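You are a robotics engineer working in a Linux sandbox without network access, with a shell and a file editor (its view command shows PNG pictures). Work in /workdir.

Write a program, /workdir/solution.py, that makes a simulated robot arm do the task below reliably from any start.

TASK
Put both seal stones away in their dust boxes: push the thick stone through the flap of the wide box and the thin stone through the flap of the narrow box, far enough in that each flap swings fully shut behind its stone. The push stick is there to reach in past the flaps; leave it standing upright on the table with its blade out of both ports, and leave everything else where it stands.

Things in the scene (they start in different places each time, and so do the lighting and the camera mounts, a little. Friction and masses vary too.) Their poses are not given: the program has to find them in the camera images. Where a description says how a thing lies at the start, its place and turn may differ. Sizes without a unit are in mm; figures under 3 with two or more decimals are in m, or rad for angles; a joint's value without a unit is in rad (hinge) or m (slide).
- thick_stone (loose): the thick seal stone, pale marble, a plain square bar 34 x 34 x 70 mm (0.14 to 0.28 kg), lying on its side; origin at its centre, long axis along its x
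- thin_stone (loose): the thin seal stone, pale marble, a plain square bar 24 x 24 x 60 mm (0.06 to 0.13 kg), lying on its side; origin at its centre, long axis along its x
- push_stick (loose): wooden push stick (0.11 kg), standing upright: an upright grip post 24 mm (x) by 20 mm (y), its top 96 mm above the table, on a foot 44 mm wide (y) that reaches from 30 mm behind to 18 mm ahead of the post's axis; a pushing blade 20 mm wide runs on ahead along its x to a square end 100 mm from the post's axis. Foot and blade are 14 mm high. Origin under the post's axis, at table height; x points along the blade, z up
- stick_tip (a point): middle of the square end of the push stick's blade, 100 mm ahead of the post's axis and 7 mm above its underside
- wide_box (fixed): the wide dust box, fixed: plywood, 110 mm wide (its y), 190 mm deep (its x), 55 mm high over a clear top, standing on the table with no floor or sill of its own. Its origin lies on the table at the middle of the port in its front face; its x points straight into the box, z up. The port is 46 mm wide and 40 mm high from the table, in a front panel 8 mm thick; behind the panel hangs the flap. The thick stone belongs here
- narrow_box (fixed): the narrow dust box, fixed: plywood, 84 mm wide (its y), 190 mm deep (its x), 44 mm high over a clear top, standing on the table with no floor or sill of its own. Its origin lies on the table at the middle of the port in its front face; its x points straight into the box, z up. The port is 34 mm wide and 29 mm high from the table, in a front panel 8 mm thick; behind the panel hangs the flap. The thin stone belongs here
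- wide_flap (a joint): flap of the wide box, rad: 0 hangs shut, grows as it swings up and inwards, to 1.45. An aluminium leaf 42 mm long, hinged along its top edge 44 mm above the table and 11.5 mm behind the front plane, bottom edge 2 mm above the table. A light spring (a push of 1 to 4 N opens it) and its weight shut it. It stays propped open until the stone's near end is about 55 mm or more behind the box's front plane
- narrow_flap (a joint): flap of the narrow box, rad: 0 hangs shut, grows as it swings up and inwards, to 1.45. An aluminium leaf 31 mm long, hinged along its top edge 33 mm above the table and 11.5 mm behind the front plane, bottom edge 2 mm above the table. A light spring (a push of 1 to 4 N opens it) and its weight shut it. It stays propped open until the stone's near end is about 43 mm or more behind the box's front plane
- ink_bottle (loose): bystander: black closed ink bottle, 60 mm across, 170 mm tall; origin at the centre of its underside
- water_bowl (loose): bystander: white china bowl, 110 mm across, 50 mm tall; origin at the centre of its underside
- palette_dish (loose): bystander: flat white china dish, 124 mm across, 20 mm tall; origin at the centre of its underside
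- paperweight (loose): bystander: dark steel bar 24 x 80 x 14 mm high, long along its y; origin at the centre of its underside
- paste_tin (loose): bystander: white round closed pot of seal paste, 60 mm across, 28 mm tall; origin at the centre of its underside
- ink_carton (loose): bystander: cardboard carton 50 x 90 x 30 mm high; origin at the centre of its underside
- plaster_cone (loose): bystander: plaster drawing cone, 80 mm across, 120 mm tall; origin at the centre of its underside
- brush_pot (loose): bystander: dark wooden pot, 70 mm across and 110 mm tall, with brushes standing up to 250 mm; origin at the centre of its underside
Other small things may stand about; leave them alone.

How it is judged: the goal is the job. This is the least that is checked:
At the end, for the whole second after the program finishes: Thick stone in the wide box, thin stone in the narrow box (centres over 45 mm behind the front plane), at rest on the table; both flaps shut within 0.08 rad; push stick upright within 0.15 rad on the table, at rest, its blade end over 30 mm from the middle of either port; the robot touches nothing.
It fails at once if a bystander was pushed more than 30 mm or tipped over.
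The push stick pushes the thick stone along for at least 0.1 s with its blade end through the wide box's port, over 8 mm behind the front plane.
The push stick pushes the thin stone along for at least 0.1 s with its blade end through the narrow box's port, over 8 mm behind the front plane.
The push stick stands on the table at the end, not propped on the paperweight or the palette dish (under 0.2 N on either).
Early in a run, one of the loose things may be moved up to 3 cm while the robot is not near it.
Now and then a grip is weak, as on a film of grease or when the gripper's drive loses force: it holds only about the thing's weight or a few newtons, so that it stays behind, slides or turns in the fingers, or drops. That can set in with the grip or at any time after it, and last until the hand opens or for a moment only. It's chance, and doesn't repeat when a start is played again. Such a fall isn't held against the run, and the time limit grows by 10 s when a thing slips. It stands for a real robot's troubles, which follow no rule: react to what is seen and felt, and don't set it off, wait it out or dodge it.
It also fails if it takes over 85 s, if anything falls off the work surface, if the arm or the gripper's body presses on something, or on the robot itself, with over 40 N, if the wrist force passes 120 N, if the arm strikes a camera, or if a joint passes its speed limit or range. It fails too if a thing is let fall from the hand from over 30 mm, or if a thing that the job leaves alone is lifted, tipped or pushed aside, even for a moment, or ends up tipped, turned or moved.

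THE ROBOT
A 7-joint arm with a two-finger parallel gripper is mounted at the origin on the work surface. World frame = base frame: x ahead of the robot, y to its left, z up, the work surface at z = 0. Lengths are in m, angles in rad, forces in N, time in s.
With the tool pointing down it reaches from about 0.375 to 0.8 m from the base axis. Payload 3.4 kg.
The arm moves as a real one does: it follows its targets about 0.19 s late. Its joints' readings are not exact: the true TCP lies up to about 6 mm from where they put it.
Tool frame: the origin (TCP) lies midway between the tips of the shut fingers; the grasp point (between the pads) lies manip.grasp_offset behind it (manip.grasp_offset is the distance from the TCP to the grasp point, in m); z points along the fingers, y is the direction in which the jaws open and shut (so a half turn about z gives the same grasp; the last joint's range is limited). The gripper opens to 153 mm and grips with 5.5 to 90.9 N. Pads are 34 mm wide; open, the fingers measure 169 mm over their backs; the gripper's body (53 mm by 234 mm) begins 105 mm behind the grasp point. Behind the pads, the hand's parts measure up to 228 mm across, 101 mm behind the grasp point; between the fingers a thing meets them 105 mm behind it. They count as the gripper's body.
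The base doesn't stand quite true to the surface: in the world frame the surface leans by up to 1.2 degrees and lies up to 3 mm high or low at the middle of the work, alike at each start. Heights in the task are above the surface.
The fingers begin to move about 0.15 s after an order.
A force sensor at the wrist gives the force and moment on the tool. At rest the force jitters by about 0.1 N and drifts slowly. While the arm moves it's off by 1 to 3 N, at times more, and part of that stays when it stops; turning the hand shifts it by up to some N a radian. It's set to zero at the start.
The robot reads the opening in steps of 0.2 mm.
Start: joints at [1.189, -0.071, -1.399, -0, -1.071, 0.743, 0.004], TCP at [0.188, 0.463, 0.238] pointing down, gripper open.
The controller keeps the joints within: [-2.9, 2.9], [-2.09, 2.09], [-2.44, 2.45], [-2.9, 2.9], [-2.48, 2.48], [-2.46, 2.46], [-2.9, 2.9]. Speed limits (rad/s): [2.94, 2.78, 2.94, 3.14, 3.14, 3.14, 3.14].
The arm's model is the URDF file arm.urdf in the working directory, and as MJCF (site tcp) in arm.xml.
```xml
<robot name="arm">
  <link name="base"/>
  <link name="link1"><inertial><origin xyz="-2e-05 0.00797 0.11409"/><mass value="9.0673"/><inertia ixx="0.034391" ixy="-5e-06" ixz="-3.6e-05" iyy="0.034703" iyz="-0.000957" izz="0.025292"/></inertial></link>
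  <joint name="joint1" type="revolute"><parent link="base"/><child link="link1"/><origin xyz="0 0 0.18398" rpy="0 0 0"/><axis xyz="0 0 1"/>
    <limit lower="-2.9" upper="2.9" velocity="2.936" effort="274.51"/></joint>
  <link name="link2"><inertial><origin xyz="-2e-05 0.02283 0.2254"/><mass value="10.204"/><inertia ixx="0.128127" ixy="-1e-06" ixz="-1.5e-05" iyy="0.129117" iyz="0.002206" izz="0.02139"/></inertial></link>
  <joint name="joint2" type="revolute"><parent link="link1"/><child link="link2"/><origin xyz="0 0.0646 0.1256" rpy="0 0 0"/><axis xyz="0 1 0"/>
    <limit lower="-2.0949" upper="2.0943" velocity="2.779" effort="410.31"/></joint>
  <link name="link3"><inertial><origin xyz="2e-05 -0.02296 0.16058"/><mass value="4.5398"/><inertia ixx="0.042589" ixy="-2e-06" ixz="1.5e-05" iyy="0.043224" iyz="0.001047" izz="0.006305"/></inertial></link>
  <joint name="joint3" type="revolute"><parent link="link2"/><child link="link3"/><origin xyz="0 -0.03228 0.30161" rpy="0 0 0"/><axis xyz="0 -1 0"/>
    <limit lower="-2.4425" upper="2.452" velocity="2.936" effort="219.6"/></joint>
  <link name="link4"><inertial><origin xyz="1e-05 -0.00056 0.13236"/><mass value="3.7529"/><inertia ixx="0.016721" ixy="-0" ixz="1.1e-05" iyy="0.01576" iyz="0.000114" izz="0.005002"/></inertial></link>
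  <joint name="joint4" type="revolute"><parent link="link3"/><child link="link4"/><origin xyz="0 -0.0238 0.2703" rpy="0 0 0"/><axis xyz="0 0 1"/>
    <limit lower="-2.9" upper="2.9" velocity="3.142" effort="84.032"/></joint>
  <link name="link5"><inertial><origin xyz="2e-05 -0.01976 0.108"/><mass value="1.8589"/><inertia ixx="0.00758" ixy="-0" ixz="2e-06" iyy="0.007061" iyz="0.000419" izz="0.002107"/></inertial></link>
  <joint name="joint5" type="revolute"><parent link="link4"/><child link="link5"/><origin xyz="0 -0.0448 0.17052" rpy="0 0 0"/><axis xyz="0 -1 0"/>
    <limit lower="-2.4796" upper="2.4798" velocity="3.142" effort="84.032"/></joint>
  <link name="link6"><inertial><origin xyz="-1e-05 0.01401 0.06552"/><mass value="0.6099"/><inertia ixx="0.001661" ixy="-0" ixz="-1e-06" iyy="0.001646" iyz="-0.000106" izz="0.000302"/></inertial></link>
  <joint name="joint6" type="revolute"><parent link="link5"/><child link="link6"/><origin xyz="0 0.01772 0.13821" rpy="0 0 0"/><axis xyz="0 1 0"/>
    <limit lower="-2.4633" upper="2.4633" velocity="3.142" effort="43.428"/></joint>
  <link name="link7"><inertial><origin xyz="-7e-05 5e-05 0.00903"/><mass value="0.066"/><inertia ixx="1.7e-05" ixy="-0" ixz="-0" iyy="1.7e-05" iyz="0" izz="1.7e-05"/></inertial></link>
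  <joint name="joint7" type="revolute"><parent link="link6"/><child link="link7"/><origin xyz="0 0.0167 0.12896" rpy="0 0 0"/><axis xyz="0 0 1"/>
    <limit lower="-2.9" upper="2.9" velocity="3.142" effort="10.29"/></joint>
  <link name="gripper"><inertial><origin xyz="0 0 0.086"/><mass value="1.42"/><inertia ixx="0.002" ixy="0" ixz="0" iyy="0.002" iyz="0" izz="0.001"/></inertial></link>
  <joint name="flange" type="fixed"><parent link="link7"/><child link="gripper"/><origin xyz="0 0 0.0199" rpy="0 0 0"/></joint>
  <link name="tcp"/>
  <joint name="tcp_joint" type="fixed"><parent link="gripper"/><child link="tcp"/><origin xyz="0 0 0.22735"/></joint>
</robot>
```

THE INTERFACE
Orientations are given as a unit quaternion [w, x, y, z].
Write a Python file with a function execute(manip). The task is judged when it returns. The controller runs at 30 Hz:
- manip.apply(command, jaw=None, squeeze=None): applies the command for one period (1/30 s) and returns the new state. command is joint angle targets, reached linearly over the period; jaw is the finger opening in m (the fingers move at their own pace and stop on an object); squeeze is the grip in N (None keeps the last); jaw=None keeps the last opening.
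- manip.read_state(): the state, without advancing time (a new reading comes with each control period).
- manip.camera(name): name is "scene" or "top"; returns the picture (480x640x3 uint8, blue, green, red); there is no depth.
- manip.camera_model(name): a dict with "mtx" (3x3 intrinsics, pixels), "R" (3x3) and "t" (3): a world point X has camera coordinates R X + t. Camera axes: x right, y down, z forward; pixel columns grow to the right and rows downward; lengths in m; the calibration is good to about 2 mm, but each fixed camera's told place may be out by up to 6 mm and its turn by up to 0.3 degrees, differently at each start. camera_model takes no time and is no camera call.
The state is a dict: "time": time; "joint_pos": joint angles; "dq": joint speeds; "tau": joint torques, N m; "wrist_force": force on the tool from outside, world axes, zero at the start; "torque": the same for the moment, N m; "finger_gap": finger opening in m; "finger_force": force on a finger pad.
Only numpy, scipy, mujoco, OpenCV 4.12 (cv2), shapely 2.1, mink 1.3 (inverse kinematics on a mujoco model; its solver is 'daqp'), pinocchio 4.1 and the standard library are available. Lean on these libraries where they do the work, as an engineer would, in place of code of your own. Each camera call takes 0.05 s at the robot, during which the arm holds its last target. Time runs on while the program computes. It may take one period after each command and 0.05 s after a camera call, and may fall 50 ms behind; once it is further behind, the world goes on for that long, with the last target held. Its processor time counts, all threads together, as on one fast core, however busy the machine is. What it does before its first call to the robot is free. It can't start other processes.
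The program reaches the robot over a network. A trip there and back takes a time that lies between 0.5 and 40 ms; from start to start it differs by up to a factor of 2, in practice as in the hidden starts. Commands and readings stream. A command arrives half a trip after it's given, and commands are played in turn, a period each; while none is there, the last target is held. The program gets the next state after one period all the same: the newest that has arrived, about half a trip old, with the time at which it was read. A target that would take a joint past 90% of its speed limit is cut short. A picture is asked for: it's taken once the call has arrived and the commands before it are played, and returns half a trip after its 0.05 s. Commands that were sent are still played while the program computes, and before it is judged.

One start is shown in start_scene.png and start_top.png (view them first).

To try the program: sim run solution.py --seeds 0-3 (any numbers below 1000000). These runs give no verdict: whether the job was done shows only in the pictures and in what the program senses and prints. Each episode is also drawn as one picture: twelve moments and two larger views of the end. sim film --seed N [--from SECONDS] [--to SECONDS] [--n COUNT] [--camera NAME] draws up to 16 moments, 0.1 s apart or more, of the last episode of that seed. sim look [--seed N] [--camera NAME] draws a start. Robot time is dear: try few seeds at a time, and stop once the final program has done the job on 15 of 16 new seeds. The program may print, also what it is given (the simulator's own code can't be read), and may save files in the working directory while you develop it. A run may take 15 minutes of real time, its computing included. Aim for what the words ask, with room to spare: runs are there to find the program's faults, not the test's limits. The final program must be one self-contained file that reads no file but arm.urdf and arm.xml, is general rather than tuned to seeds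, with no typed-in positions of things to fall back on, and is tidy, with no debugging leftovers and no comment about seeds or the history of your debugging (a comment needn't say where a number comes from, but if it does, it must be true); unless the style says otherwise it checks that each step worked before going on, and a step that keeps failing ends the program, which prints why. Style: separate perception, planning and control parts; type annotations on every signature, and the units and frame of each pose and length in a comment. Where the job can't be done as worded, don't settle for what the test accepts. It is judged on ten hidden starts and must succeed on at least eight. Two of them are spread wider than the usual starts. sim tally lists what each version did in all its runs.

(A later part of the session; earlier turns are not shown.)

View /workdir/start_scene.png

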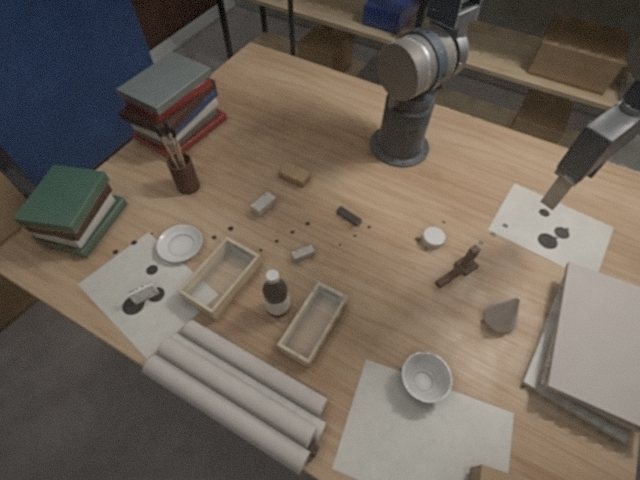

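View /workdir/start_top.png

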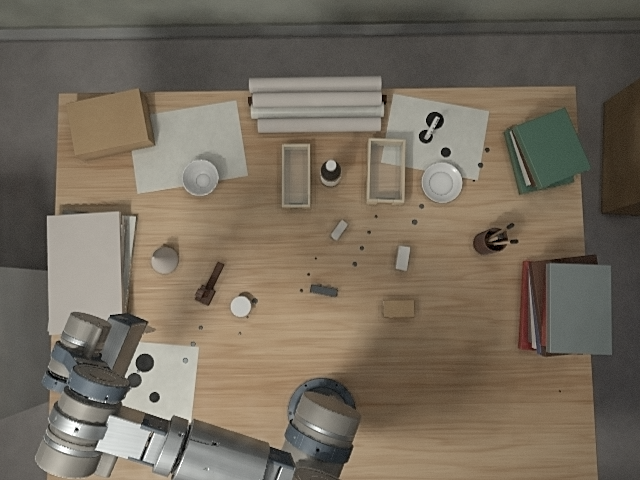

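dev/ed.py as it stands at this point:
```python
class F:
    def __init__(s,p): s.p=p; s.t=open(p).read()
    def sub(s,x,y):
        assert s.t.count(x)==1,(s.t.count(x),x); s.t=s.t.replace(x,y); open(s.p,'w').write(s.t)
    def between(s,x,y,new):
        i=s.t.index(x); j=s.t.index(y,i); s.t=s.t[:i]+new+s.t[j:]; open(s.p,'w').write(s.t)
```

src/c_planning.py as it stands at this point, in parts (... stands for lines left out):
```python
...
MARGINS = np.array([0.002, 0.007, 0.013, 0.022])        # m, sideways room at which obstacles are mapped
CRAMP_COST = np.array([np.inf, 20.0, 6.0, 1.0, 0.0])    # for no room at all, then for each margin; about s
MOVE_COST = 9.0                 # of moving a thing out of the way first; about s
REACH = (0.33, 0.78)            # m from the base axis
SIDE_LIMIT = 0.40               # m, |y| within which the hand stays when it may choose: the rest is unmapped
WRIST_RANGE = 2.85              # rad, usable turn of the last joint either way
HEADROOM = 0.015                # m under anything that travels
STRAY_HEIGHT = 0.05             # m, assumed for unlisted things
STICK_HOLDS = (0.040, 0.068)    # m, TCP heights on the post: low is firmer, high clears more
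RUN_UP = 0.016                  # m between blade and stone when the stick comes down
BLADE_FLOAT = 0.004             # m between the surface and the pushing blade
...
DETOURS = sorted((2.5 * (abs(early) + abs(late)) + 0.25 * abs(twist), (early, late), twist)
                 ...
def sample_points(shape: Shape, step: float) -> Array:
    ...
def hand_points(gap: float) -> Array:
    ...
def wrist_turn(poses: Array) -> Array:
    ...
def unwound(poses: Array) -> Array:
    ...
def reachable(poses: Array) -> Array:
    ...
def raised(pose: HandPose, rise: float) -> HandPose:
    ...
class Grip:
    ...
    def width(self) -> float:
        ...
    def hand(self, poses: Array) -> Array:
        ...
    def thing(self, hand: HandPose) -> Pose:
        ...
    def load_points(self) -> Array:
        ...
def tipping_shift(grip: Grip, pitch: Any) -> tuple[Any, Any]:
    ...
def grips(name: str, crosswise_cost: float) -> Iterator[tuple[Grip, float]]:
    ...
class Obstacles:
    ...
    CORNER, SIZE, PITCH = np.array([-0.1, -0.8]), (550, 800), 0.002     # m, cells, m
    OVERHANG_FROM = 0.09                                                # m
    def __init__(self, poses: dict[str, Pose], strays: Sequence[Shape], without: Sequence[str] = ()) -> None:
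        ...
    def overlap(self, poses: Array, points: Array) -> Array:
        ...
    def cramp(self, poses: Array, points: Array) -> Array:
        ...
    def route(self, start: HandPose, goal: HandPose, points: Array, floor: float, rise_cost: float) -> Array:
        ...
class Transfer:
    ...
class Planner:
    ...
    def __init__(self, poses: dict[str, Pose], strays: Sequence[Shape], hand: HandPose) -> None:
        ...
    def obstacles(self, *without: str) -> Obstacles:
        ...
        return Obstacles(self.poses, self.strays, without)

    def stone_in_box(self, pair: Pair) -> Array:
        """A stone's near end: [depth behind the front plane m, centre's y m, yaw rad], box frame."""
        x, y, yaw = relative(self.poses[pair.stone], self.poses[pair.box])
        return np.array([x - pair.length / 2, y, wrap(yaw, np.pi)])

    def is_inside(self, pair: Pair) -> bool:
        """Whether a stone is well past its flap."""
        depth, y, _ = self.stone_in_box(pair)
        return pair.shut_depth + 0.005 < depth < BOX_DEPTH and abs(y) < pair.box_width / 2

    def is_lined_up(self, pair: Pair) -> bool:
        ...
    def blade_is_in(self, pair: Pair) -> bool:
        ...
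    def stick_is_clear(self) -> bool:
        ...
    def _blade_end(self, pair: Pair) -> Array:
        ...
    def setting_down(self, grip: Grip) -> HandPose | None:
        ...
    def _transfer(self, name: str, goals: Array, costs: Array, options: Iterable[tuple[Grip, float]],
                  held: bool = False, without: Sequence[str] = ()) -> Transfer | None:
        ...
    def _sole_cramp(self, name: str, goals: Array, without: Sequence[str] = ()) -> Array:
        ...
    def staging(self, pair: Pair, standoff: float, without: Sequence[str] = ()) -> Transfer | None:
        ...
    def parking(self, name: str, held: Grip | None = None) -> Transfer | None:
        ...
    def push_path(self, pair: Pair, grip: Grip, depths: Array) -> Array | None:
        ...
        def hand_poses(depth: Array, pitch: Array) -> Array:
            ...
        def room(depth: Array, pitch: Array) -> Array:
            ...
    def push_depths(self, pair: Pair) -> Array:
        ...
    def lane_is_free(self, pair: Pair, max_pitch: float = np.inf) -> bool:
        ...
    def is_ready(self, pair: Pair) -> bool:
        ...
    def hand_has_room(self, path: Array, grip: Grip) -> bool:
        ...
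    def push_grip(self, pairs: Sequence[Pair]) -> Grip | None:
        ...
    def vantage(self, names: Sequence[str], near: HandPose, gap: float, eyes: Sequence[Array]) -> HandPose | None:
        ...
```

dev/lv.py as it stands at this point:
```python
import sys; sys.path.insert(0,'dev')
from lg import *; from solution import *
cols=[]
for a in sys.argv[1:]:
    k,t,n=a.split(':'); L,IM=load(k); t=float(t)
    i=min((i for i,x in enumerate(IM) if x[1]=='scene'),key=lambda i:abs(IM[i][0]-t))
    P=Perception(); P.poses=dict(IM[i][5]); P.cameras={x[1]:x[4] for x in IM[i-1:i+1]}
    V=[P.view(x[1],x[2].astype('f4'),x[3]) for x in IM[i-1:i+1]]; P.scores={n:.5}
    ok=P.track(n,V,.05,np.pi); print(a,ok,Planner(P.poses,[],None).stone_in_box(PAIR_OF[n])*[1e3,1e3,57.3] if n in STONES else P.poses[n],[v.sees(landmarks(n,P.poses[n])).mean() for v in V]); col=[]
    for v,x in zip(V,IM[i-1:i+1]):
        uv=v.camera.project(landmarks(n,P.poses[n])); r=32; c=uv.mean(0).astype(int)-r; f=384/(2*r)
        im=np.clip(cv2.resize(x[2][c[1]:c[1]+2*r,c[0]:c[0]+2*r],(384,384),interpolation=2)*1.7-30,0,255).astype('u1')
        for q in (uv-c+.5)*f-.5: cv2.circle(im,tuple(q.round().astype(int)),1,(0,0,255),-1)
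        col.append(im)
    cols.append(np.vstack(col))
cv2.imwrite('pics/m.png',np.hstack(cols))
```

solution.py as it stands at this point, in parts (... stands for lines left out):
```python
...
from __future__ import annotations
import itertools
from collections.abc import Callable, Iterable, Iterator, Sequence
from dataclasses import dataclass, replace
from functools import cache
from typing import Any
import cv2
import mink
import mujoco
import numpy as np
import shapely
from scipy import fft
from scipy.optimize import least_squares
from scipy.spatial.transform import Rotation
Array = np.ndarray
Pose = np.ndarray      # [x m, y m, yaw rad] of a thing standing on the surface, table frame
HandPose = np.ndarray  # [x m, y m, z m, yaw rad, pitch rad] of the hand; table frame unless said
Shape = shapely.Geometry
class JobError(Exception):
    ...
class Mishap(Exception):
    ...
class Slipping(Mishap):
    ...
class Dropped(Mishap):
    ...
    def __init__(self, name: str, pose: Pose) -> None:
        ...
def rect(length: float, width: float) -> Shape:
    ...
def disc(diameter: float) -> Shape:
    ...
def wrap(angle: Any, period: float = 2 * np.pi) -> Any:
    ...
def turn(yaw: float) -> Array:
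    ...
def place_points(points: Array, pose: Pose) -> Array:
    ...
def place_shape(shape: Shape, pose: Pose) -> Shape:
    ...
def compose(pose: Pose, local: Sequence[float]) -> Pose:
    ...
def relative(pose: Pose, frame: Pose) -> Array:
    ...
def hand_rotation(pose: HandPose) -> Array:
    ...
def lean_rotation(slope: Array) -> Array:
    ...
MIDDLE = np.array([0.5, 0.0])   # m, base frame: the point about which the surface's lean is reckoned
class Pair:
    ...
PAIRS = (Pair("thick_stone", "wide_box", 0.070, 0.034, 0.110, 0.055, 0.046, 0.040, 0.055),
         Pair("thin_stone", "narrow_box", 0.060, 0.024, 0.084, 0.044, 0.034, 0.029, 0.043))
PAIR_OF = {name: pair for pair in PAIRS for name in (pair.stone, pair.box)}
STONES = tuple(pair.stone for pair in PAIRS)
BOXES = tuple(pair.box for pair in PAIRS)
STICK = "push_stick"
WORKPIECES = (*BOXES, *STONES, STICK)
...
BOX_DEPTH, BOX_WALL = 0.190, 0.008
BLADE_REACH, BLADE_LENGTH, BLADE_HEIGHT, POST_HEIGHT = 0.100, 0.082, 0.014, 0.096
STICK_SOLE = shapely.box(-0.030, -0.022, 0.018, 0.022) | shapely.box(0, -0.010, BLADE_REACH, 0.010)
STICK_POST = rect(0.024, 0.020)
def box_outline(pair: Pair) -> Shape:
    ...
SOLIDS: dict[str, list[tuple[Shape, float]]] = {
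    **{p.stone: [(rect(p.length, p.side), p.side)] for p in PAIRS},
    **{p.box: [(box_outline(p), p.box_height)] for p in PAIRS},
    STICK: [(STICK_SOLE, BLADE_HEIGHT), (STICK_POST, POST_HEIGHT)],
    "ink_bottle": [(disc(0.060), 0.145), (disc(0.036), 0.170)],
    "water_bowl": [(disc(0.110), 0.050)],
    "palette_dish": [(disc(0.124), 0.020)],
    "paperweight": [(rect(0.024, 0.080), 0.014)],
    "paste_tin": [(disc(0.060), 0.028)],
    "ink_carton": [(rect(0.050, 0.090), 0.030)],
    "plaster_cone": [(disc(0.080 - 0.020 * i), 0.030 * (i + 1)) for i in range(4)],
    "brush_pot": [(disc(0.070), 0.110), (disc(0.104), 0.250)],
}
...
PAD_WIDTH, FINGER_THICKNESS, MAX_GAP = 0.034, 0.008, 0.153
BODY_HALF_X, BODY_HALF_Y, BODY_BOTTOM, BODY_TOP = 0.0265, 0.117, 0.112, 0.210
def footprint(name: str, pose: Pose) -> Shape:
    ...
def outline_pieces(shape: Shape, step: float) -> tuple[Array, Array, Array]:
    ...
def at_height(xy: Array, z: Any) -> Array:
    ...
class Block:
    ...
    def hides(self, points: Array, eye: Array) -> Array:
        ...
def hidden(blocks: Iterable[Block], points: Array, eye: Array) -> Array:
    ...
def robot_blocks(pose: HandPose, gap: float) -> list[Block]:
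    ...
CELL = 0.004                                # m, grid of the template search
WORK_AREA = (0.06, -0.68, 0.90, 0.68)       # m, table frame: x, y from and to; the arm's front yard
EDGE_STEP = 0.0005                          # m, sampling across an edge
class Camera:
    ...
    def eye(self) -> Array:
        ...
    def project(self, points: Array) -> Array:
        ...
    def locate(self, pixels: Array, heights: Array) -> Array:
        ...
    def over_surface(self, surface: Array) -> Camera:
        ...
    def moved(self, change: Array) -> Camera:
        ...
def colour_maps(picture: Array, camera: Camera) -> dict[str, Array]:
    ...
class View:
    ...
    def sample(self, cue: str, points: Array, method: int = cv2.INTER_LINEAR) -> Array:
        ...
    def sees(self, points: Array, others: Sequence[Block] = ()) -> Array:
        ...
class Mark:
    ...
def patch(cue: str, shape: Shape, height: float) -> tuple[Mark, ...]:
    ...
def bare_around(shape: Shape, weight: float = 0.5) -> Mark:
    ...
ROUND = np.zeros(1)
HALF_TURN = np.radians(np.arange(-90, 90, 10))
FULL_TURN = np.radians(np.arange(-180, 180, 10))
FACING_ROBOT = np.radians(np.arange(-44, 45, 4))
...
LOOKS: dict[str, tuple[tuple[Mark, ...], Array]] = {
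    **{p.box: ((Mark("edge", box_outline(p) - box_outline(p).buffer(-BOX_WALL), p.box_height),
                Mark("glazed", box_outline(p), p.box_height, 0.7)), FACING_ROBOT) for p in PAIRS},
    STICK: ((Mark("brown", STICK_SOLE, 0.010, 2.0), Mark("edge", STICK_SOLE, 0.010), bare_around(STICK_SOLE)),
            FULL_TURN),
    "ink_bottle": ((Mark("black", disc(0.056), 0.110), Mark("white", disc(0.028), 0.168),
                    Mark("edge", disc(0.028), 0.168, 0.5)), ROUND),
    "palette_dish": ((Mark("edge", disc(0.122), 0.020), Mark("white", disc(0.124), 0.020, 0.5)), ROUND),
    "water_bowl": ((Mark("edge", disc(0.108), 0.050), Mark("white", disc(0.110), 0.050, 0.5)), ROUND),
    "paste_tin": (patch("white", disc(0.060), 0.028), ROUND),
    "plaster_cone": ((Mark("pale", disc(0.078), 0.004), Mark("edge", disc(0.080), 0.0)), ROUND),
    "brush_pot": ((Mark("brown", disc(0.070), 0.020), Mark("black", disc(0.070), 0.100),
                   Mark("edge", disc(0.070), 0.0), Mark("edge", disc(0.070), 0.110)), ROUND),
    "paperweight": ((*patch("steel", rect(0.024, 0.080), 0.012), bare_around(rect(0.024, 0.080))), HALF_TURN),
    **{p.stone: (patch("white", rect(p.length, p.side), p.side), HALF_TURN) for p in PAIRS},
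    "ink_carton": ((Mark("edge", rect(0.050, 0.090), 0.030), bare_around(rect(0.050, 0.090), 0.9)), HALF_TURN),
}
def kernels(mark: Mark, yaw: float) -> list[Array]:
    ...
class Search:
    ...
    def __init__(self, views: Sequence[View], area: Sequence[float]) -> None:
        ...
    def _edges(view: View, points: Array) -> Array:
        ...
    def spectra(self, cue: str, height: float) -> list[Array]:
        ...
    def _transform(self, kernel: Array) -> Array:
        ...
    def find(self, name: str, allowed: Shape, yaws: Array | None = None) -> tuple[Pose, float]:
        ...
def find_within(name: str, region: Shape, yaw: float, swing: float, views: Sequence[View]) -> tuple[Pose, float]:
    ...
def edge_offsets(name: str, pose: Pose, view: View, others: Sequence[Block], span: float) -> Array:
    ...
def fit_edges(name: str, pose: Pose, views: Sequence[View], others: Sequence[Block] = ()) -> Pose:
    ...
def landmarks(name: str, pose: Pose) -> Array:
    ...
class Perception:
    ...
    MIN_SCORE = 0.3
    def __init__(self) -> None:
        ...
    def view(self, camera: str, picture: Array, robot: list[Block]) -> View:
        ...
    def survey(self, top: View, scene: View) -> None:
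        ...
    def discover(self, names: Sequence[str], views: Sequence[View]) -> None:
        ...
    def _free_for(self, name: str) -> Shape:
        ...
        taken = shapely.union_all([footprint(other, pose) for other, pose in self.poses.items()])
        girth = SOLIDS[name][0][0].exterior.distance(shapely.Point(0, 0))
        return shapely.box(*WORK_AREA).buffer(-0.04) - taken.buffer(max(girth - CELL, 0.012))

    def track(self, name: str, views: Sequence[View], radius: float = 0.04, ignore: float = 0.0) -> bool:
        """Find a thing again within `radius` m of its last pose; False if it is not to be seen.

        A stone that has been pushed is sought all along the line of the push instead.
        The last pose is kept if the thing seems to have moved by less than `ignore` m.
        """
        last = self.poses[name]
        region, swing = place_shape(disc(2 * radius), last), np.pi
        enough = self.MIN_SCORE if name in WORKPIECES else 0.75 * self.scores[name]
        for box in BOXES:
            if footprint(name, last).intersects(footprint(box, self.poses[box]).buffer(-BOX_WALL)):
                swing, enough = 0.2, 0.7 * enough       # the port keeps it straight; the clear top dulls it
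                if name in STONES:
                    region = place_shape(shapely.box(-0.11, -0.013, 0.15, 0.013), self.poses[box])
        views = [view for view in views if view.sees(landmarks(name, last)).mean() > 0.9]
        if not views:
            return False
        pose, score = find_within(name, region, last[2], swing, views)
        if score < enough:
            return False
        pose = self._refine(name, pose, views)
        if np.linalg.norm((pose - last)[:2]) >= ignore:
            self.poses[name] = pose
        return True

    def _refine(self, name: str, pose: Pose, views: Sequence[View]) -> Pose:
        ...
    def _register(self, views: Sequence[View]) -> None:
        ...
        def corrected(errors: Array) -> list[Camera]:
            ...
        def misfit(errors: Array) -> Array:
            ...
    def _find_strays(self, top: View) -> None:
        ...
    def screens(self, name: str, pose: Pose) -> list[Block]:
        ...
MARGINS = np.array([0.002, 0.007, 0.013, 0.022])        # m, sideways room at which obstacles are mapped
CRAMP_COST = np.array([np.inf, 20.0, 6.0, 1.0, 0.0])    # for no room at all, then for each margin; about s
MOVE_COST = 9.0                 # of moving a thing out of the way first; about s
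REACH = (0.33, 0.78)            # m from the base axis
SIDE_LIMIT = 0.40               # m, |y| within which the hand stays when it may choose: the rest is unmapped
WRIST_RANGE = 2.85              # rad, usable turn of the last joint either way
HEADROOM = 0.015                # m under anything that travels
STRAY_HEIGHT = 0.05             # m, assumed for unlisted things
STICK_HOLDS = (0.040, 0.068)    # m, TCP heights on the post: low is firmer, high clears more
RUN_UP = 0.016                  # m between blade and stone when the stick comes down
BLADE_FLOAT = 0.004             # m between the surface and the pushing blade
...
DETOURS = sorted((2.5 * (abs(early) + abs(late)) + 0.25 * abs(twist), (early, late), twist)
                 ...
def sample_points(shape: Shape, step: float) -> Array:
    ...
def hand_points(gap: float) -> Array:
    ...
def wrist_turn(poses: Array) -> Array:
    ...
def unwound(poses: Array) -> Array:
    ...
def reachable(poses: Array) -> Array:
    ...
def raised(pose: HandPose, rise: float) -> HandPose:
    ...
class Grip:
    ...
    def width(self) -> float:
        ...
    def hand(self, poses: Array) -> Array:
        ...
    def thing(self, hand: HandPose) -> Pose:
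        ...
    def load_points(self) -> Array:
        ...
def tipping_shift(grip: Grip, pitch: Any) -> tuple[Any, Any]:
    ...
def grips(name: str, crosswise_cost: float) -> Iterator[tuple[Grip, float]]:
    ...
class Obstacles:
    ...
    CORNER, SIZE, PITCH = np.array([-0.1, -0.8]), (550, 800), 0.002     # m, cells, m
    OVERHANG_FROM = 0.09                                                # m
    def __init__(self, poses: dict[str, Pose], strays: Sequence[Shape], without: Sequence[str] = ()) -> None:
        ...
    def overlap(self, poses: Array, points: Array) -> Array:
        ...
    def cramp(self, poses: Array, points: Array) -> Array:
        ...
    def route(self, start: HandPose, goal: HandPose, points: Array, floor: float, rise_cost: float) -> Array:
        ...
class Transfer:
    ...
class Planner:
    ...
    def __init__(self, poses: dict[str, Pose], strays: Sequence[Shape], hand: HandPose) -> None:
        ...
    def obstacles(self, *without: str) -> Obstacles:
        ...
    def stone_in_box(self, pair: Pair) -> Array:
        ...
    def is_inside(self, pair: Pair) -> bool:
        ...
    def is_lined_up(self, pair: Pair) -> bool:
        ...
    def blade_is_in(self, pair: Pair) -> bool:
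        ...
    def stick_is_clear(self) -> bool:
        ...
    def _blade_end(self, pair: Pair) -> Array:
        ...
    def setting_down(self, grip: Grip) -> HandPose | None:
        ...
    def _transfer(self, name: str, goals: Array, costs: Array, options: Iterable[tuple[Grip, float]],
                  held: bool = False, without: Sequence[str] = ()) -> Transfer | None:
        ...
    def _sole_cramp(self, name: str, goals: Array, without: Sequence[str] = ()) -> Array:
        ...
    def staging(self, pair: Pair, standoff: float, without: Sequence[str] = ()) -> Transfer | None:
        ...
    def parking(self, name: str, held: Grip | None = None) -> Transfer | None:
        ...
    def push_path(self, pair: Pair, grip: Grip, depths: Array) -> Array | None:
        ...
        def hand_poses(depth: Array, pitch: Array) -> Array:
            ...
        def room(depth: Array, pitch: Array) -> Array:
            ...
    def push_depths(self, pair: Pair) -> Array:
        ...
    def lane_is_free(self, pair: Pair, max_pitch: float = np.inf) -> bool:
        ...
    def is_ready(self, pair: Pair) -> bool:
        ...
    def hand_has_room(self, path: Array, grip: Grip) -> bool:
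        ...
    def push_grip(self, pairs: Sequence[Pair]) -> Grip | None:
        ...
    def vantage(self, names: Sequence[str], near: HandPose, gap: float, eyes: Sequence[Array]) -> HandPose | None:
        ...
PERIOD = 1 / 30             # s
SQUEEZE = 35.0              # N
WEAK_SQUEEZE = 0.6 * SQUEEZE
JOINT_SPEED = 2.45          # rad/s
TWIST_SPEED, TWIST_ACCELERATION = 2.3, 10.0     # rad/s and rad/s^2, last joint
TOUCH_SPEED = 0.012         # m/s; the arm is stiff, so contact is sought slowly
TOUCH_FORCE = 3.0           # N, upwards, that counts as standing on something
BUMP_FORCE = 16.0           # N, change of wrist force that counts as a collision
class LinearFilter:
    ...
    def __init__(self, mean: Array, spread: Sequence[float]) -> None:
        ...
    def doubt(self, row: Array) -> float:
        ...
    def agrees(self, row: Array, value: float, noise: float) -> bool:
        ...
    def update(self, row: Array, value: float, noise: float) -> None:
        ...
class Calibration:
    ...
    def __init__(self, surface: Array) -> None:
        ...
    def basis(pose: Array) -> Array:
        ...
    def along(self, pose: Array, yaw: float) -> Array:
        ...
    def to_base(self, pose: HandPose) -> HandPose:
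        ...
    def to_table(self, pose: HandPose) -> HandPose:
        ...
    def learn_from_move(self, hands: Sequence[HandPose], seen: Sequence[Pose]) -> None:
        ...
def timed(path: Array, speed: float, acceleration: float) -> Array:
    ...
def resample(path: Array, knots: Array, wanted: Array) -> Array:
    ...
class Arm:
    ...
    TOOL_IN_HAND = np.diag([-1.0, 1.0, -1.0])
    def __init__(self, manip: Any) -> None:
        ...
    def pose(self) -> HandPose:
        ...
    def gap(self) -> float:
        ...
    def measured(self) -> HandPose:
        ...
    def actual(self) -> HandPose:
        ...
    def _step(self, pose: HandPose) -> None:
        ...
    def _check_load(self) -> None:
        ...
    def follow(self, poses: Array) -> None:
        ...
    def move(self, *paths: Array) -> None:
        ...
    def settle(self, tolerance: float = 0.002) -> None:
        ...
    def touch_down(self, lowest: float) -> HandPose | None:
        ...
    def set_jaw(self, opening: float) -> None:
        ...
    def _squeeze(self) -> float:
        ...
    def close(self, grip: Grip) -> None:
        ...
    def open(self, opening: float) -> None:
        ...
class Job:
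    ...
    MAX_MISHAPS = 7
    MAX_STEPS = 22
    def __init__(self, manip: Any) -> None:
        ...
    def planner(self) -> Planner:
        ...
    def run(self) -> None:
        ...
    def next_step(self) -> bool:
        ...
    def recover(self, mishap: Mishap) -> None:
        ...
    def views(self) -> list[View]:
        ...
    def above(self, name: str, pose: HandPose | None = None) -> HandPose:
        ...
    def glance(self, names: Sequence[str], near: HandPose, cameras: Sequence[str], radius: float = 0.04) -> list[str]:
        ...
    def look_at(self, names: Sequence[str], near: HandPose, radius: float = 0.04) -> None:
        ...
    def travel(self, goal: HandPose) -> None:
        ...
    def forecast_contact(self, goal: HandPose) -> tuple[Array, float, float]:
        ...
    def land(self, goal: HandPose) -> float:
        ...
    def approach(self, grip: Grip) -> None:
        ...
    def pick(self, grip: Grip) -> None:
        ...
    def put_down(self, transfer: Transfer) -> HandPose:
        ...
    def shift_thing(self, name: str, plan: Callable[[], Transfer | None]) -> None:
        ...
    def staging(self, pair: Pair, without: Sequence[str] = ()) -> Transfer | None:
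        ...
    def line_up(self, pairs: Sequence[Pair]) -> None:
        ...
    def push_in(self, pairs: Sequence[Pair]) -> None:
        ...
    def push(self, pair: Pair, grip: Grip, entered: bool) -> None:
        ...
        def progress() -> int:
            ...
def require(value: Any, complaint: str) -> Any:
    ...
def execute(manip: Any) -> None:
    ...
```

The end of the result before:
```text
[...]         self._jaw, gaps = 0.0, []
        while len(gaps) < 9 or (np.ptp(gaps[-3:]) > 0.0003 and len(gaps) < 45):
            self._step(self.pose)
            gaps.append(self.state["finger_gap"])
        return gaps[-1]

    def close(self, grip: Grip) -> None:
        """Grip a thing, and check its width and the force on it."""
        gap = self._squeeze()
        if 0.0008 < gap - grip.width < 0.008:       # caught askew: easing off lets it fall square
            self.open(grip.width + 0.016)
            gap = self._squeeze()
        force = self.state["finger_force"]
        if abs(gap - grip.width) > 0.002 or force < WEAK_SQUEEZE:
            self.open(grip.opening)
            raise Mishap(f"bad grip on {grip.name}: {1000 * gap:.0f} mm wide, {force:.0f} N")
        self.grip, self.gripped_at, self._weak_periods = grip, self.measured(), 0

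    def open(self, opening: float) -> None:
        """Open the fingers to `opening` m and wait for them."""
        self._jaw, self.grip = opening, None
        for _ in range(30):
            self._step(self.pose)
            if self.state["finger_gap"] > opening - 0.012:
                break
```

```bash
cd /workdir; sed -i 's/P.track(n,V,.05,np.pi)/P.track(n,V,.05)/' dev/lv.py; cat dev/lg.py; grep -n "def is_inside" -B25 -A45 src/c_planning.py
cat > dev/strip.py <<'E'
import sys; sys.path.insert(0,'dev')
from lg import *; from solution import *
rows=[]
for k in sys.argv[1:]:
    L,IM=load(k)
    for i,x in enumerate(IM):
        if x[1]!='scene' or i<2: continue
        P=Perception(); P.poses=dict(x[5]); P.cameras={y[1]:y[4] for y in IM[i-1:i+1]}
        V=None
        for p in PAIRS:
            n=p.stone; box=P.poses[p.box]; last=P.poses[n]
            if relative(last,box)[0]<0.02 or not footprint(n,last).intersects(footprint(p.box,box)): continue
            V=V or [P.view(y[1],y[2].astype('f4'),y[3]) for y in IM[i-1:i+1]]
            out=[]
            for nm,vs in (('T',V[:1]),('S',V[1:])):
                see=vs[0].sees(landmarks(n,last)).mean()
                if see<=.9: continue
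                a,sa=find_within(n,place_shape(shapely.box(-0.11,-0.013,0.15,0.013),box),last[2],.2,vs)
                b,sb=find_within(n,place_shape(disc(.03),last),last[2],.2,vs)
                out.append(f"{nm} strip {relative(a,box)[0]*1e3:5.0f} {sa:.2f} near {relative(b,box)[0]*1e3:4.0f} {sb:.2f}")
            print(k,f"{x[0]:.1f}",n[:5],f"exp {relative(last,box)[0]*1e3:.0f}",' | '.join(out))
E
python dev/strip.py 6705 6585 2500 4707 7762 3691 3819 9387 7861 2002 9119 5964; python dev/lv.py 6705:41.4:thin_stone 6705:44:thin_stone 6705:46.2:thin_stone
```

View /workdir/pics/m.png

```text
import sys,pickle,numpy as np
sys.path.insert(0,'.'); import solution
class U(pickle.Unpickler):
    def find_class(s,m,n): return getattr(solution,n) if n in('Block','Camera') else super().find_class(m,n)
def load(k): return U(open(f'data/log{k}.pkl','rb')).load()
if __name__=='__main__':
    L,_=load(sys.argv[1]); S=np.r_[1,[1e3,1e3,1e3,57.3,57.3]*2,1,1,1,1,1,1,1e3,1]
    for a in sys.argv[2:]:
        t0,t1,n=map(float,a.split(':'))
        for r in L[(L[:,0]>=t0)&(L[:,0]<=t1)][::int(n)]*S: print('%6.2f |%7.1f%7.1f%6.1f%7.1f%5.1f |%7.1f%7.1f%6.1f%7.1f%5.1f |%6.1f%6.1f%6.1f |%6.2f%6.2f%6.2f |%6.1f%5.0f'%tuple(r))
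        print()
174-
175-
176-@dataclass(frozen=True)
177-class Transfer:
178-    """A way to move a thing to a goal pose."""
179-    grip: Grip
180-    goal: Pose
181-    cost: float
182-
183-
184-class Planner:
185-    """Chooses grips, places and paths for the scene as last seen; table frame."""
186-
187-    def __init__(self, poses: dict[str, Pose], strays: Sequence[Shape], hand: HandPose) -> None:
188-        self.poses, self.strays, self.hand = poses, strays, hand
189-
190-    def obstacles(self, *without: str) -> Obstacles:
191-        """Map of everything but the named things."""
192-        return Obstacles(self.poses, self.strays, without)
193-
194-    def stone_in_box(self, pair: Pair) -> Array:
195-        """A stone's near end: [depth behind the front plane m, centre's y m, yaw rad], box frame."""
196-        x, y, yaw = relative(self.poses[pair.stone], self.poses[pair.box])
197-        return np.array([x - pair.length / 2, y, wrap(yaw, np.pi)])
198-
199:    def is_inside(self, pair: Pair) -> bool:
200-        """Whether a stone is well past its flap."""
201-        depth, y, _ = self.stone_in_box(pair)
202-        return pair.shut_depth + 0.005 < depth < BOX_DEPTH and abs(y) < pair.box_width / 2
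203-
204-    def is_lined_up(self, pair: Pair) -> bool:
205-        """Whether a stone is in its port already, or a straight push will take it through."""
206-        depth, y, yaw = self.stone_in_box(pair)
207-        if depth + pair.length > BOX_WALL:
208-            return depth < BOX_DEPTH and abs(y) < pair.box_width / 2
209-        play = (pair.port_width - pair.side) / 2
210-        standoff = -depth - pair.length
211-        return standoff < 0.075 and abs(y) + abs(yaw) * pair.length / 4 + 0.02 * standoff < 0.47 * play
212-
213-    def blade_is_in(self, pair: Pair) -> bool:
214-        """Whether the stick stands with its blade in a box's port."""
215-        x, y, yaw = self._blade_end(pair)
216-        return -0.010 < x < BLADE_REACH and abs(y) < pair.port_width / 2 and abs(yaw) < 0.3
217-
218-    def stick_is_clear(self) -> bool:
219-        """Whether the blade's end is well away from both ports."""
220-        return all(np.hypot(*self._blade_end(pair)[:2]) > 0.037 for pair in PAIRS)
221-
222-    def _blade_end(self, pair: Pair) -> Array:
223-        """The blade's end as [x m, y m, yaw rad] in a box's frame."""
224-        return relative(compose(self.poses[STICK], (BLADE_REACH, 0, 0)), self.poses[pair.box])
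225-
226-    def setting_down(self, grip: Grip) -> HandPose | None:
227-        """The hand's pose made upright, if the held thing can be lowered from there onto free surface."""
228-        level = self.hand
229-        if abs(level[4]) > 1e-3:
230-            ahead, rise = tipping_shift(grip, abs(level[4]))
231-            level = np.r_[compose(grip.thing(level), (-ahead, 0, 0))[:2], level[2] - rise, level[3], 0]
232-        # All but down, it can only be beside a stone or in a port, not over them.
233-        obstacles = self.obstacles(*(WORKPIECES if level[2] < grip.height + 0.010 else [grip.name]))
234-        below = np.r_[level[:2], grip.height, level[3:]]
235-        return level if obstacles.overlap(below[None], grip.load_points())[0, 0] < 0 else None
236-
237-    def _transfer(self, name: str, goals: Array, costs: Array, options: Iterable[tuple[Grip, float]],
238-                  held: bool = False, without: Sequence[str] = ()) -> Transfer | None:
239-        """The cheapest grip and goal, among goal poses (n, 3) with their costs."""
240-        obstacles, best = self.obstacles(name, *without), None
241-        for grip, cost in sorted(options, key=lambda option: option[1]):
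242-            if not held:
243-                cost += obstacles.cramp(grip.hand(self.poses[name][None]), hand_points(grip.opening))[0]
244-            if cost + costs.min() >= (best.cost if best else np.inf):
6705 41.4 thin_ exp 92 T strip    92 0.39 near   90 0.40 | S strip    87 0.44 near   89 0.43
6705 47.9 thin_ exp 90 T strip    92 0.52 near   92 0.52 | S strip    87 0.58 near   88 0.58
6705 52.9 thin_ exp 90 T strip    92 0.52 near   92 0.52 | S strip    87 0.58 near   88 0.59
6705 54.9 thin_ exp 90 S strip    87 0.52 near   88 0.52
6705 59.1 thin_ exp 90 T strip    92 0.48 near   92 0.48 | S strip    87 0.55 near   88 0.55
6705 60.3 thin_ exp 90 T strip    92 0.45 near   88 0.45 | S strip    87 0.48 near   87 0.49
6705 71.5 thick exp 104 T strip   106 0.64 near  105 0.63 | S strip   106 0.64 near  105 0.63
6705 71.5 thin_ exp 90 T strip    92 0.52 near   92 0.52 | S strip    87 0.59 near   87 0.59
6705 75.2 thick exp 106 T strip   106 0.64 near  107 0.65 | S strip   106 0.62 near  107 0.60
6705 75.2 thin_ exp 90 T strip    92 0.52 near   92 0.52 | S strip    87 0.58 near   87 0.58
6585 61.5 thin_ exp 92 T strip    91 0.63 near   90 0.61 | S strip    91 0.55 near   90 0.55
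6585 71.0 thick exp 104 T strip   102 0.48 near  101 0.45 | S strip   102 0.51 near  101 0.51
6585 71.0 thin_ exp 91 T strip    91 0.49 near   93 0.48 | S strip    91 0.46 near   89 0.45
6585 74.5 thick exp 102 T strip   102 0.50 near  103 0.51 | S strip   102 0.52 near  103 0.50
6585 74.5 thin_ exp 91 T strip    91 0.58 near   93 0.57 | S strip    91 0.53 near   89 0.51
2500 44.0 thin_ exp 93 S strip    92 0.62 near   91 0.62
2500 52.1 thick exp 104 T strip   102 0.62 near  102 0.58 | S strip   102 0.55 near  102 0.54
2500 52.1 thin_ exp 92 T strip    92 0.63 near   94 0.63 | S strip    92 0.64 near   89 0.63
2500 55.8 thick exp 101 T strip   102 0.63 near  102 0.62 | S strip   102 0.55 near  102 0.54
2500 55.8 thin_ exp 92 T strip    92 0.64 near   94 0.64 | S strip    92 0.63 near   89 0.62
4707 55.0 thick exp 103 S strip   104 0.49 near  104 0.48
4707 63.3 thick exp 102 T strip   103 0.48 near  103 0.49 | S strip   103 0.46 near  103 0.47
4707 63.3 thin_ exp 92 T strip    95 0.40 near   95 0.41 | S strip    92 0.39 near   95 0.37
4707 67.3 thick exp 102 T strip   103 0.47 near  103 0.48 | S strip   103 0.45 near  103 0.46
4707 67.3 thin_ exp 94 T strip    95 0.39 near   96 0.38 | S strip    92 0.34 near   92 0.35
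7762 42.5 thin_ exp 74 T strip    71 0.47 near   72 0.47 | S strip    71 0.47 near   72 0.49
7762 47.5 thin_ exp 70 T strip    71 0.47 near   72 0.47 | S strip    71 0.48 near   72 0.48
7762 54.0 thin_ exp 92 T strip    91 0.53 near   94 0.53 | S strip    91 0.53 near   94 0.53
7762 57.5 thin_ exp 92 T strip    91 0.53 near   94 0.53 | S strip    91 0.56 near   94 0.55
7762 65.5 thick exp 103 T strip   106 0.47 near  104 0.51 | S strip   102 0.46 near  104 0.44
7762 65.5 thin_ exp 92 T strip    91 0.53 near   94 0.52 | S strip    91 0.57 near   90 0.55
7762 69.6 thick exp 104 T strip   106 0.49 near  104 0.53 | S strip   102 0.47 near  104 0.45
7762 69.6 thin_ exp 92 T strip    91 0.54 near   94 0.52 | S strip    91 0.56 near   90 0.55
3691 47.1 thick exp 103 T strip   105 0.53 near  105 0.54 | S strip   105 0.54 near  105 0.56
3691 55.8 thick exp 106 T strip   105 0.59 near  103 0.59 | S strip   109 0.59 near  107 0.61
3691 55.8 thin_ exp 93 T strip    91 0.54 near   91 0.55 | S strip    91 0.54 near   91 0.55
3691 59.5 thick exp 106 T strip   105 0.60 near  103 0.59 | S strip   109 0.58 near  107 0.60
3691 59.5 thin_ exp 92 T strip    95 0.56 near   94 0.55 | S strip    91 0.55 near   90 0.53
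3819 46.2 thick exp 103 S strip    99 0.48 near  100 0.47
3819 53.8 thick exp 100 T strip    99 0.49 near  101 0.53 | S strip    99 0.45 near  101 0.44
3819 53.8 thin_ exp 93 T strip    95 0.49 near   95 0.49 | S strip    91 0.44 near   91 0.44
3819 57.4 thick exp 100 T strip   103 0.48 near  101 0.51 | S strip    99 0.44 near  101 0.44
3819 57.4 thin_ exp 93 T strip    95 0.49 near   95 0.48 | S strip    91 0.49 near   91 0.48
9387 54.8 thin_ exp 93 S strip    91 0.49 near   91 0.48
9387 63.2 thick exp 104 T strip   106 0.44 near  106 0.42 | S strip   106 0.51 near  106 0.49
9387 63.2 thin_ exp 92 T strip    91 0.61 near   90 0.62 | S strip    91 0.61 near   90 0.59
9387 67.5 thick exp 106 T strip   106 0.44 near  107 0.44 | S strip   106 0.50 near  107 0.48
9387 67.5 thin_ exp 92 T strip    91 0.61 near   90 0.62 | S strip    91 0.60 near   90 0.57
7861 33.7 thin_ exp 93 T strip    94 0.56 near   94 0.56 | S strip    94 0.51 near   94 0.51
7861 42.0 thick exp 104 T strip   106 0.47 near  104 0.48 | S strip   102 0.45 near  104 0.45
7861 42.0 thin_ exp 94 T strip    94 0.57 near   96 0.56 | S strip    94 0.51 near   92 0.49
7861 45.7 thick exp 104 T strip   106 0.46 near  106 0.47 | S strip   102 0.46 near  101 0.44
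7861 45.7 thin_ exp 94 T strip    94 0.57 near   96 0.56 | S strip    94 0.52 near   92 0.50
2002 35.1 thin_ exp 87 S strip    87 0.54 near   89 0.55
2002 45.4 thick exp 104 T strip   103 0.45 near  105 0.48 | S strip   103 0.54 near  105 0.52
2002 45.4 thin_ exp 87 T strip    87 0.52 near   89 0.49 | S strip    87 0.54 near   85 0.51
2002 49.1 thick exp 104 T strip   103 0.45 near  105 0.48 | S strip   103 0.54 near  105 0.52
2002 49.1 thin_ exp 87 T strip    87 0.52 near   89 0.50 | S strip    87 0.55 near   85 0.51
9119 51.5 thin_ exp 87 T strip    87 0.59 near   90 0.55 | S strip    87 0.55 near   85 0.55
9119 59.3 thick exp 104 T strip   102 0.55 near  104 0.55 | S strip   102 0.51 near  101 0.52
9119 59.3 thin_ exp 87 T strip    87 0.50 near   89 0.50 | S strip    87 0.47 near   85 0.46
9119 63.4 thick exp 103 T strip   102 0.55 near  104 0.55 | S strip   102 0.51 near  104 0.50
9119 63.4 thin_ exp 87 T strip    87 0.58 near   89 0.56 | S strip    87 0.55 near   85 0.53
5964 39.7 thick exp 104 S strip   102 0.58 near  105 0.59
5964 47.4 thick exp 103 T strip   106 0.59 near  104 0.60 | S strip   102 0.57 near  104 0.58
5964 47.4 thin_ exp 87 S strip    87 0.67 near   89 0.68
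5964 50.9 thick exp 103 T strip   106 0.59 near  104 0.61 | S strip   102 0.57 near  104 0.58
5964 50.9 thin_ exp 87 S strip    87 0.67 near   85 0.67
6705:41.4:thin_stone True [-85.00095755  -1.92471615   1.15042912] [np.float64(0.0), np.float64(1.0)]
6705:44:thin_stone False [-84.8662504   -1.95745217   1.16298519] [np.float64(1.0), np.float64(1.0)]
6705:46.2:thin_stone True [-93.26423342  -1.12333937   1.27831834] [np.float64(1.0), np.float64(1.0)]
```

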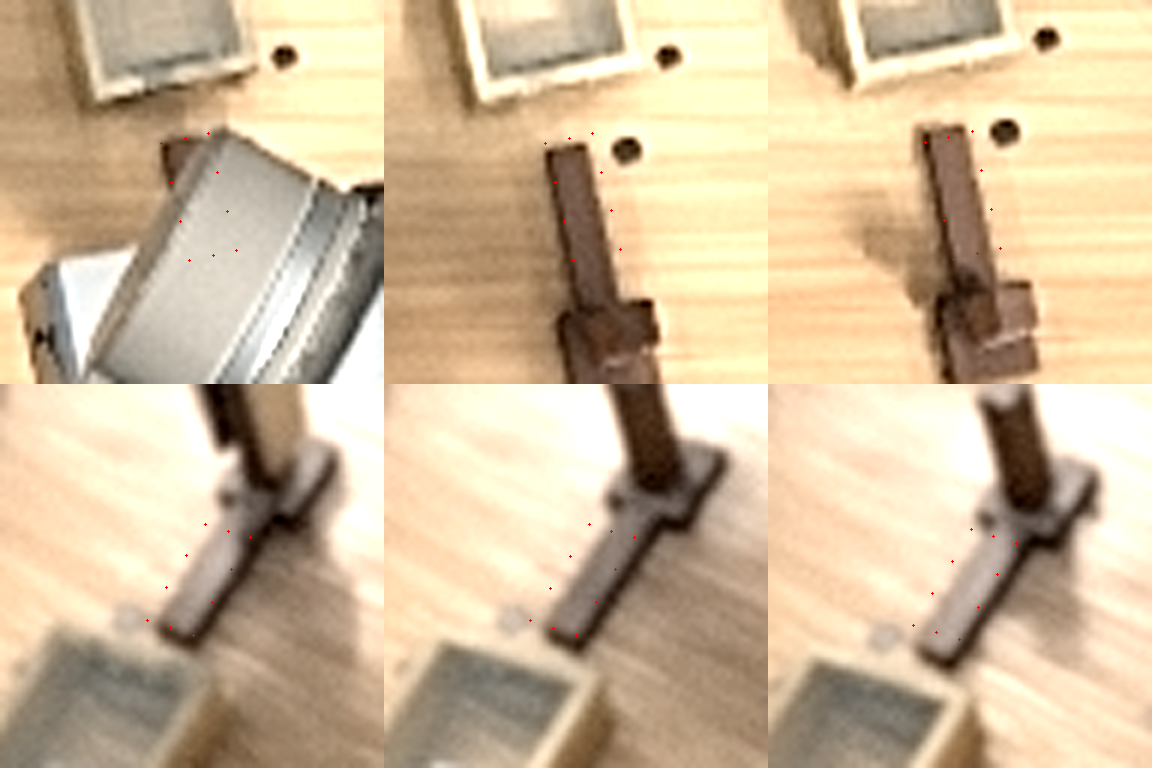

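```bash
cd /workdir; cat > dev/empty.py <<'E'
import sys; sys.path.insert(0,'dev')
from lg import *; from solution import *
for k in sys.argv[1:]:
    L,IM=load(k); res={}
    for i,x in enumerate(IM):
        if x[1]!='scene' or i<3 or IM[i-1][1]!='top': continue
        P=Perception(); P.poses=dict(x[5]); P.cameras={y[1]:y[4] for y in IM[i-1:i+1]}
        V=[P.view(y[1],y[2].astype('f4'),y[3]) for y in IM[i-1:i+1]]
        for p in PAIRS:
            n=p.stone; box=P.poses[p.box]; r=relative(P.poses[n],box)
            if not(-.1<r[0]<0 and abs(r[1])<.01): continue
            last=compose(box,(p.shut_depth+.016+p.length/2,0,0))
            vs=[v for v in V if v.sees(landmarks(n,last)).mean()>.9]
            if not vs: continue
            b,sb=find_within(n,place_shape(disc(.03),last),last[2],.2,vs)
            a,sa=find_within(n,place_shape(shapely.box(-0.11,-0.013,0.15,0.013),box),last[2],.2,vs)
            res.setdefault(n,[]).append(f"{x[0]:.0f}s {sb:.2f}/{sa:.2f}")
    print(k,res)
E
python dev/empty.py 6705 6585 2500 4707 7762 3691 3819 9387 7861 2002 9119 5964
```

```text
6705 {'thin_stone': ['13s 0.10/0.62', '14s 0.08/0.56', '20s 0.09/0.53', '22s 0.11/0.67', '29s 0.10/0.68', '31s 0.10/0.67', '32s 0.09/0.67', '43s 0.52/0.50', '46s 0.55/0.54'], 'thick_stone': ['29s 0.08/0.75', '31s 0.05/0.78', '32s 0.04/0.75', '41s 0.08/0.78', '43s 0.06/0.78', '46s 0.08/0.78', '48s 0.11/0.65', '53s 0.08/0.78', '55s 0.08/0.79', '59s 0.05/0.79', '60s 0.08/0.79']}
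6585 {'thick_stone': ['25s 0.03/0.76', '26s 0.05/0.70', '32s 0.03/0.74', '35s 0.07/0.74', '43s 0.08/0.76', '45s 0.08/0.75', '52s 0.08/0.75', '53s 0.08/0.75', '62s 0.08/0.75'], 'thin_stone': ['43s 0.07/0.77', '45s 0.08/0.76', '52s 0.07/0.77', '53s 0.08/0.78']}
2500 {'thick_stone': ['13s 0.09/0.74', '14s 0.14/0.58', '20s 0.09/0.67', '23s 0.03/0.64', '24s 0.04/0.67', '32s 0.03/0.65', '34s 0.03/0.67', '44s 0.04/0.66'], 'thin_stone': ['32s 0.06/0.78', '34s 0.09/0.80']}
4707 {'thin_stone': ['11s 0.12/0.71', '17s 0.12/0.62', '18s 0.10/0.69', '28s 0.10/0.67', '31s 0.11/0.66', '45s 0.11/0.66', '55s 0.10/0.68'], 'thick_stone': ['28s 0.05/0.75', '31s 0.05/0.73', '45s 0.05/0.67']}
7762 {'thick_stone': ['13s 0.04/0.77', '19s 0.04/0.69', '21s 0.05/0.70', '31s 0.05/0.70', '32s 0.05/0.70', '42s 0.04/0.70', '48s 0.05/0.70', '54s 0.04/0.70', '57s 0.04/0.70'], 'thin_stone': ['31s 0.02/0.76', '32s 0.02/0.76']}
3691 {'thin_stone': ['13s 0.12/0.73', '18s 0.13/0.74', '24s 0.12/0.72', '26s 0.03/0.69', '34s 0.02/0.69', '36s 0.03/0.70', '47s 0.04/0.69'], 'thick_stone': ['34s 0.03/0.68', '36s 0.04/0.74']}
3819 {'thin_stone': ['12s 0.04/0.71', '15s 0.09/0.77', '21s 0.09/0.77', '24s 0.03/0.76', '35s 0.09/0.77', '36s 0.09/0.76', '46s 0.09/0.77'], 'thick_stone': ['35s 0.06/0.75', '36s 0.05/0.75']}
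9387 {'thick_stone': ['12s 0.27/0.74', '19s 0.27/0.73', '20s 0.27/0.74', '29s 0.25/0.72', '31s 0.25/0.71', '37s 0.25/0.71', '44s 0.26/0.72', '55s 0.27/0.73'], 'thin_stone': ['29s 0.08/0.67', '31s 0.07/0.70', '37s 0.07/0.69', '44s 0.10/0.70']}
7861 {'thin_stone': ['12s 0.08/0.73', '13s 0.07/0.73', '21s 0.08/0.74', '25s 0.08/0.73'], 'thick_stone': ['21s 0.17/0.78', '25s 0.16/0.76', '34s 0.16/0.77']}
2002 {'thick_stone': ['12s 0.17/0.68', '14s 0.07/0.73', '22s 0.08/0.79', '24s 0.07/0.79', '35s 0.08/0.79'], 'thin_stone': ['22s 0.22/0.83', '24s 0.24/0.84']}
9119 {'thick_stone': ['14s 0.04/0.75', '20s 0.05/0.75', '22s 0.07/0.77', '29s 0.07/0.77', '31s 0.08/0.76', '41s 0.07/0.76', '42s 0.07/0.76', '52s 0.07/0.77'], 'thin_stone': ['41s 0.16/0.82', '42s 0.16/0.76']}
5964 {'thick_stone': ['12s 0.08/0.66', '17s 0.09/0.65', '19s 0.04/0.74', '29s 0.04/0.75', '30s 0.08/0.65'], 'thin_stone': ['29s 0.14/0.75', '30s 0.14/0.76', '40s 0.11/0.77']}
```

```bash
cd /workdir; python - <<'E'
import sys; sys.path.insert(0,'dev')
from ed import F
f=F('src/b_perception.py')
f.sub('''        A stone that has been pushed is sought all along the line of the push instead.
''','''        A pushed stone is also sought all along the line of the push; as glare can make the stick's
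        blade look like it, a match there counts only if it is far better.
''')
f.sub('''        region, swing = place_shape(disc(2 * radius), last), np.pi
''','''        region, lane, swing = place_shape(disc(2 * radius), last), None, np.pi
''')
f.sub('''                    region = place_shape(shapely.box(-0.11, -0.013, 0.15, 0.013), self.poses[box])
''','''                    region = place_shape(disc(0.030), last)
                    lane = place_shape(shapely.box(-0.11, -0.013, 0.15, 0.013), self.poses[box])
''')
f.sub('''        pose, score = find_within(name, region, last[2], swing, views)
        if score < enough:''','''        pose, score = find_within(name, region, last[2], swing, views)
        if lane is not None:
            rival, rival_score = find_within(name, lane, last[2], swing, views)
            if score < 0.75 * rival_score:
                pose, score = rival, rival_score
        if score < enough:''')
E
sh dev/mk; awk 'length>120' src/*.py; grep -n "rival" solution.py; python dev/lv.py 6705:41.4:thin_stone 7762:42.5:thin_stone 4707:67.3:thin_stone 9387:63.2:thick_stone
cat > dev/short.py <<'E'
# believed pose offset from the true one: does track come back to the truth?
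import sys; sys.path.insert(0,'dev')
from lg import *; from solution import *
for k in sys.argv[1:]:
    L,IM=load(k); i=max(i for i,x in enumerate(IM) if x[1]=='top')+1
    P=Perception(); P.cameras={y[1]:y[4] for y in IM[i-1:i+1]}
    V=[P.view(y[1],y[2].astype('f4'),y[3]) for y in IM[i-1:i+1]]
    for p in PAIRS:
        o=[]
        for d in (0,.01,.02,.03,.045):
            P.poses=dict(IM[i][5]); r=relative(P.poses[p.stone],P.poses[p.box]); P.poses[p.stone]=compose(P.poses[p.box],r+(d,0,0))
            ok=P.track(p.stone,V); o.append(f"{'' if ok else '!'}{Planner(P.poses,[],None).stone_in_box(p)[0]*1e3:.0f}")
        print(k,p.stone,o)
E
python dev/short.py 6705 6585 2500 4707 7762 9387 2002
```

```text
569:            rival, rival_score = find_within(name, lane, last[2], swing, views)
570:            if score < 0.75 * rival_score:
571:                pose, score = rival, rival_score
6705:41.4:thin_stone True [59.89767998 -2.0372189  -0.80650457] [np.float64(1.0), np.float64(1.0)]
7762:42.5:thin_stone True [39.79679106 -0.38735203 -0.17728559] [np.float64(1.0), np.float64(1.0)]
4707:67.3:thin_stone True [64.11861815 -1.08228847 -1.16580691] [np.float64(1.0), np.float64(1.0)]
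9387:63.2:thick_stone True [71.29191127 -0.60002926 -0.35735241] [np.float64(1.0), np.float64(1.0)]
6705 thick_stone ['71', '71', '71', '71', '71']
6705 thin_stone ['60', '60', '60', '60', '60']
6585 thick_stone ['68', '68', '68', '68', '68']
6585 thin_stone ['61', '61', '61', '61', '61']
2500 thick_stone ['67', '67', '67', '67', '67']
2500 thin_stone ['63', '63', '63', '63', '63']
4707 thick_stone ['68', '68', '68', '68', '68']
4707 thin_stone ['64', '64', '64', '64', '64']
7762 thick_stone ['68', '68', '68', '68', '68']
7762 thin_stone ['62', '62', '62', '62', '62']
9387 thick_stone ['71', '71', '71', '71', '71']
9387 thin_stone ['62', '62', '62', '62', '62']
2002 thick_stone ['69', '69', '69', '69', '69']
2002 thin_stone ['58', '58', '58', '58', '58']
```

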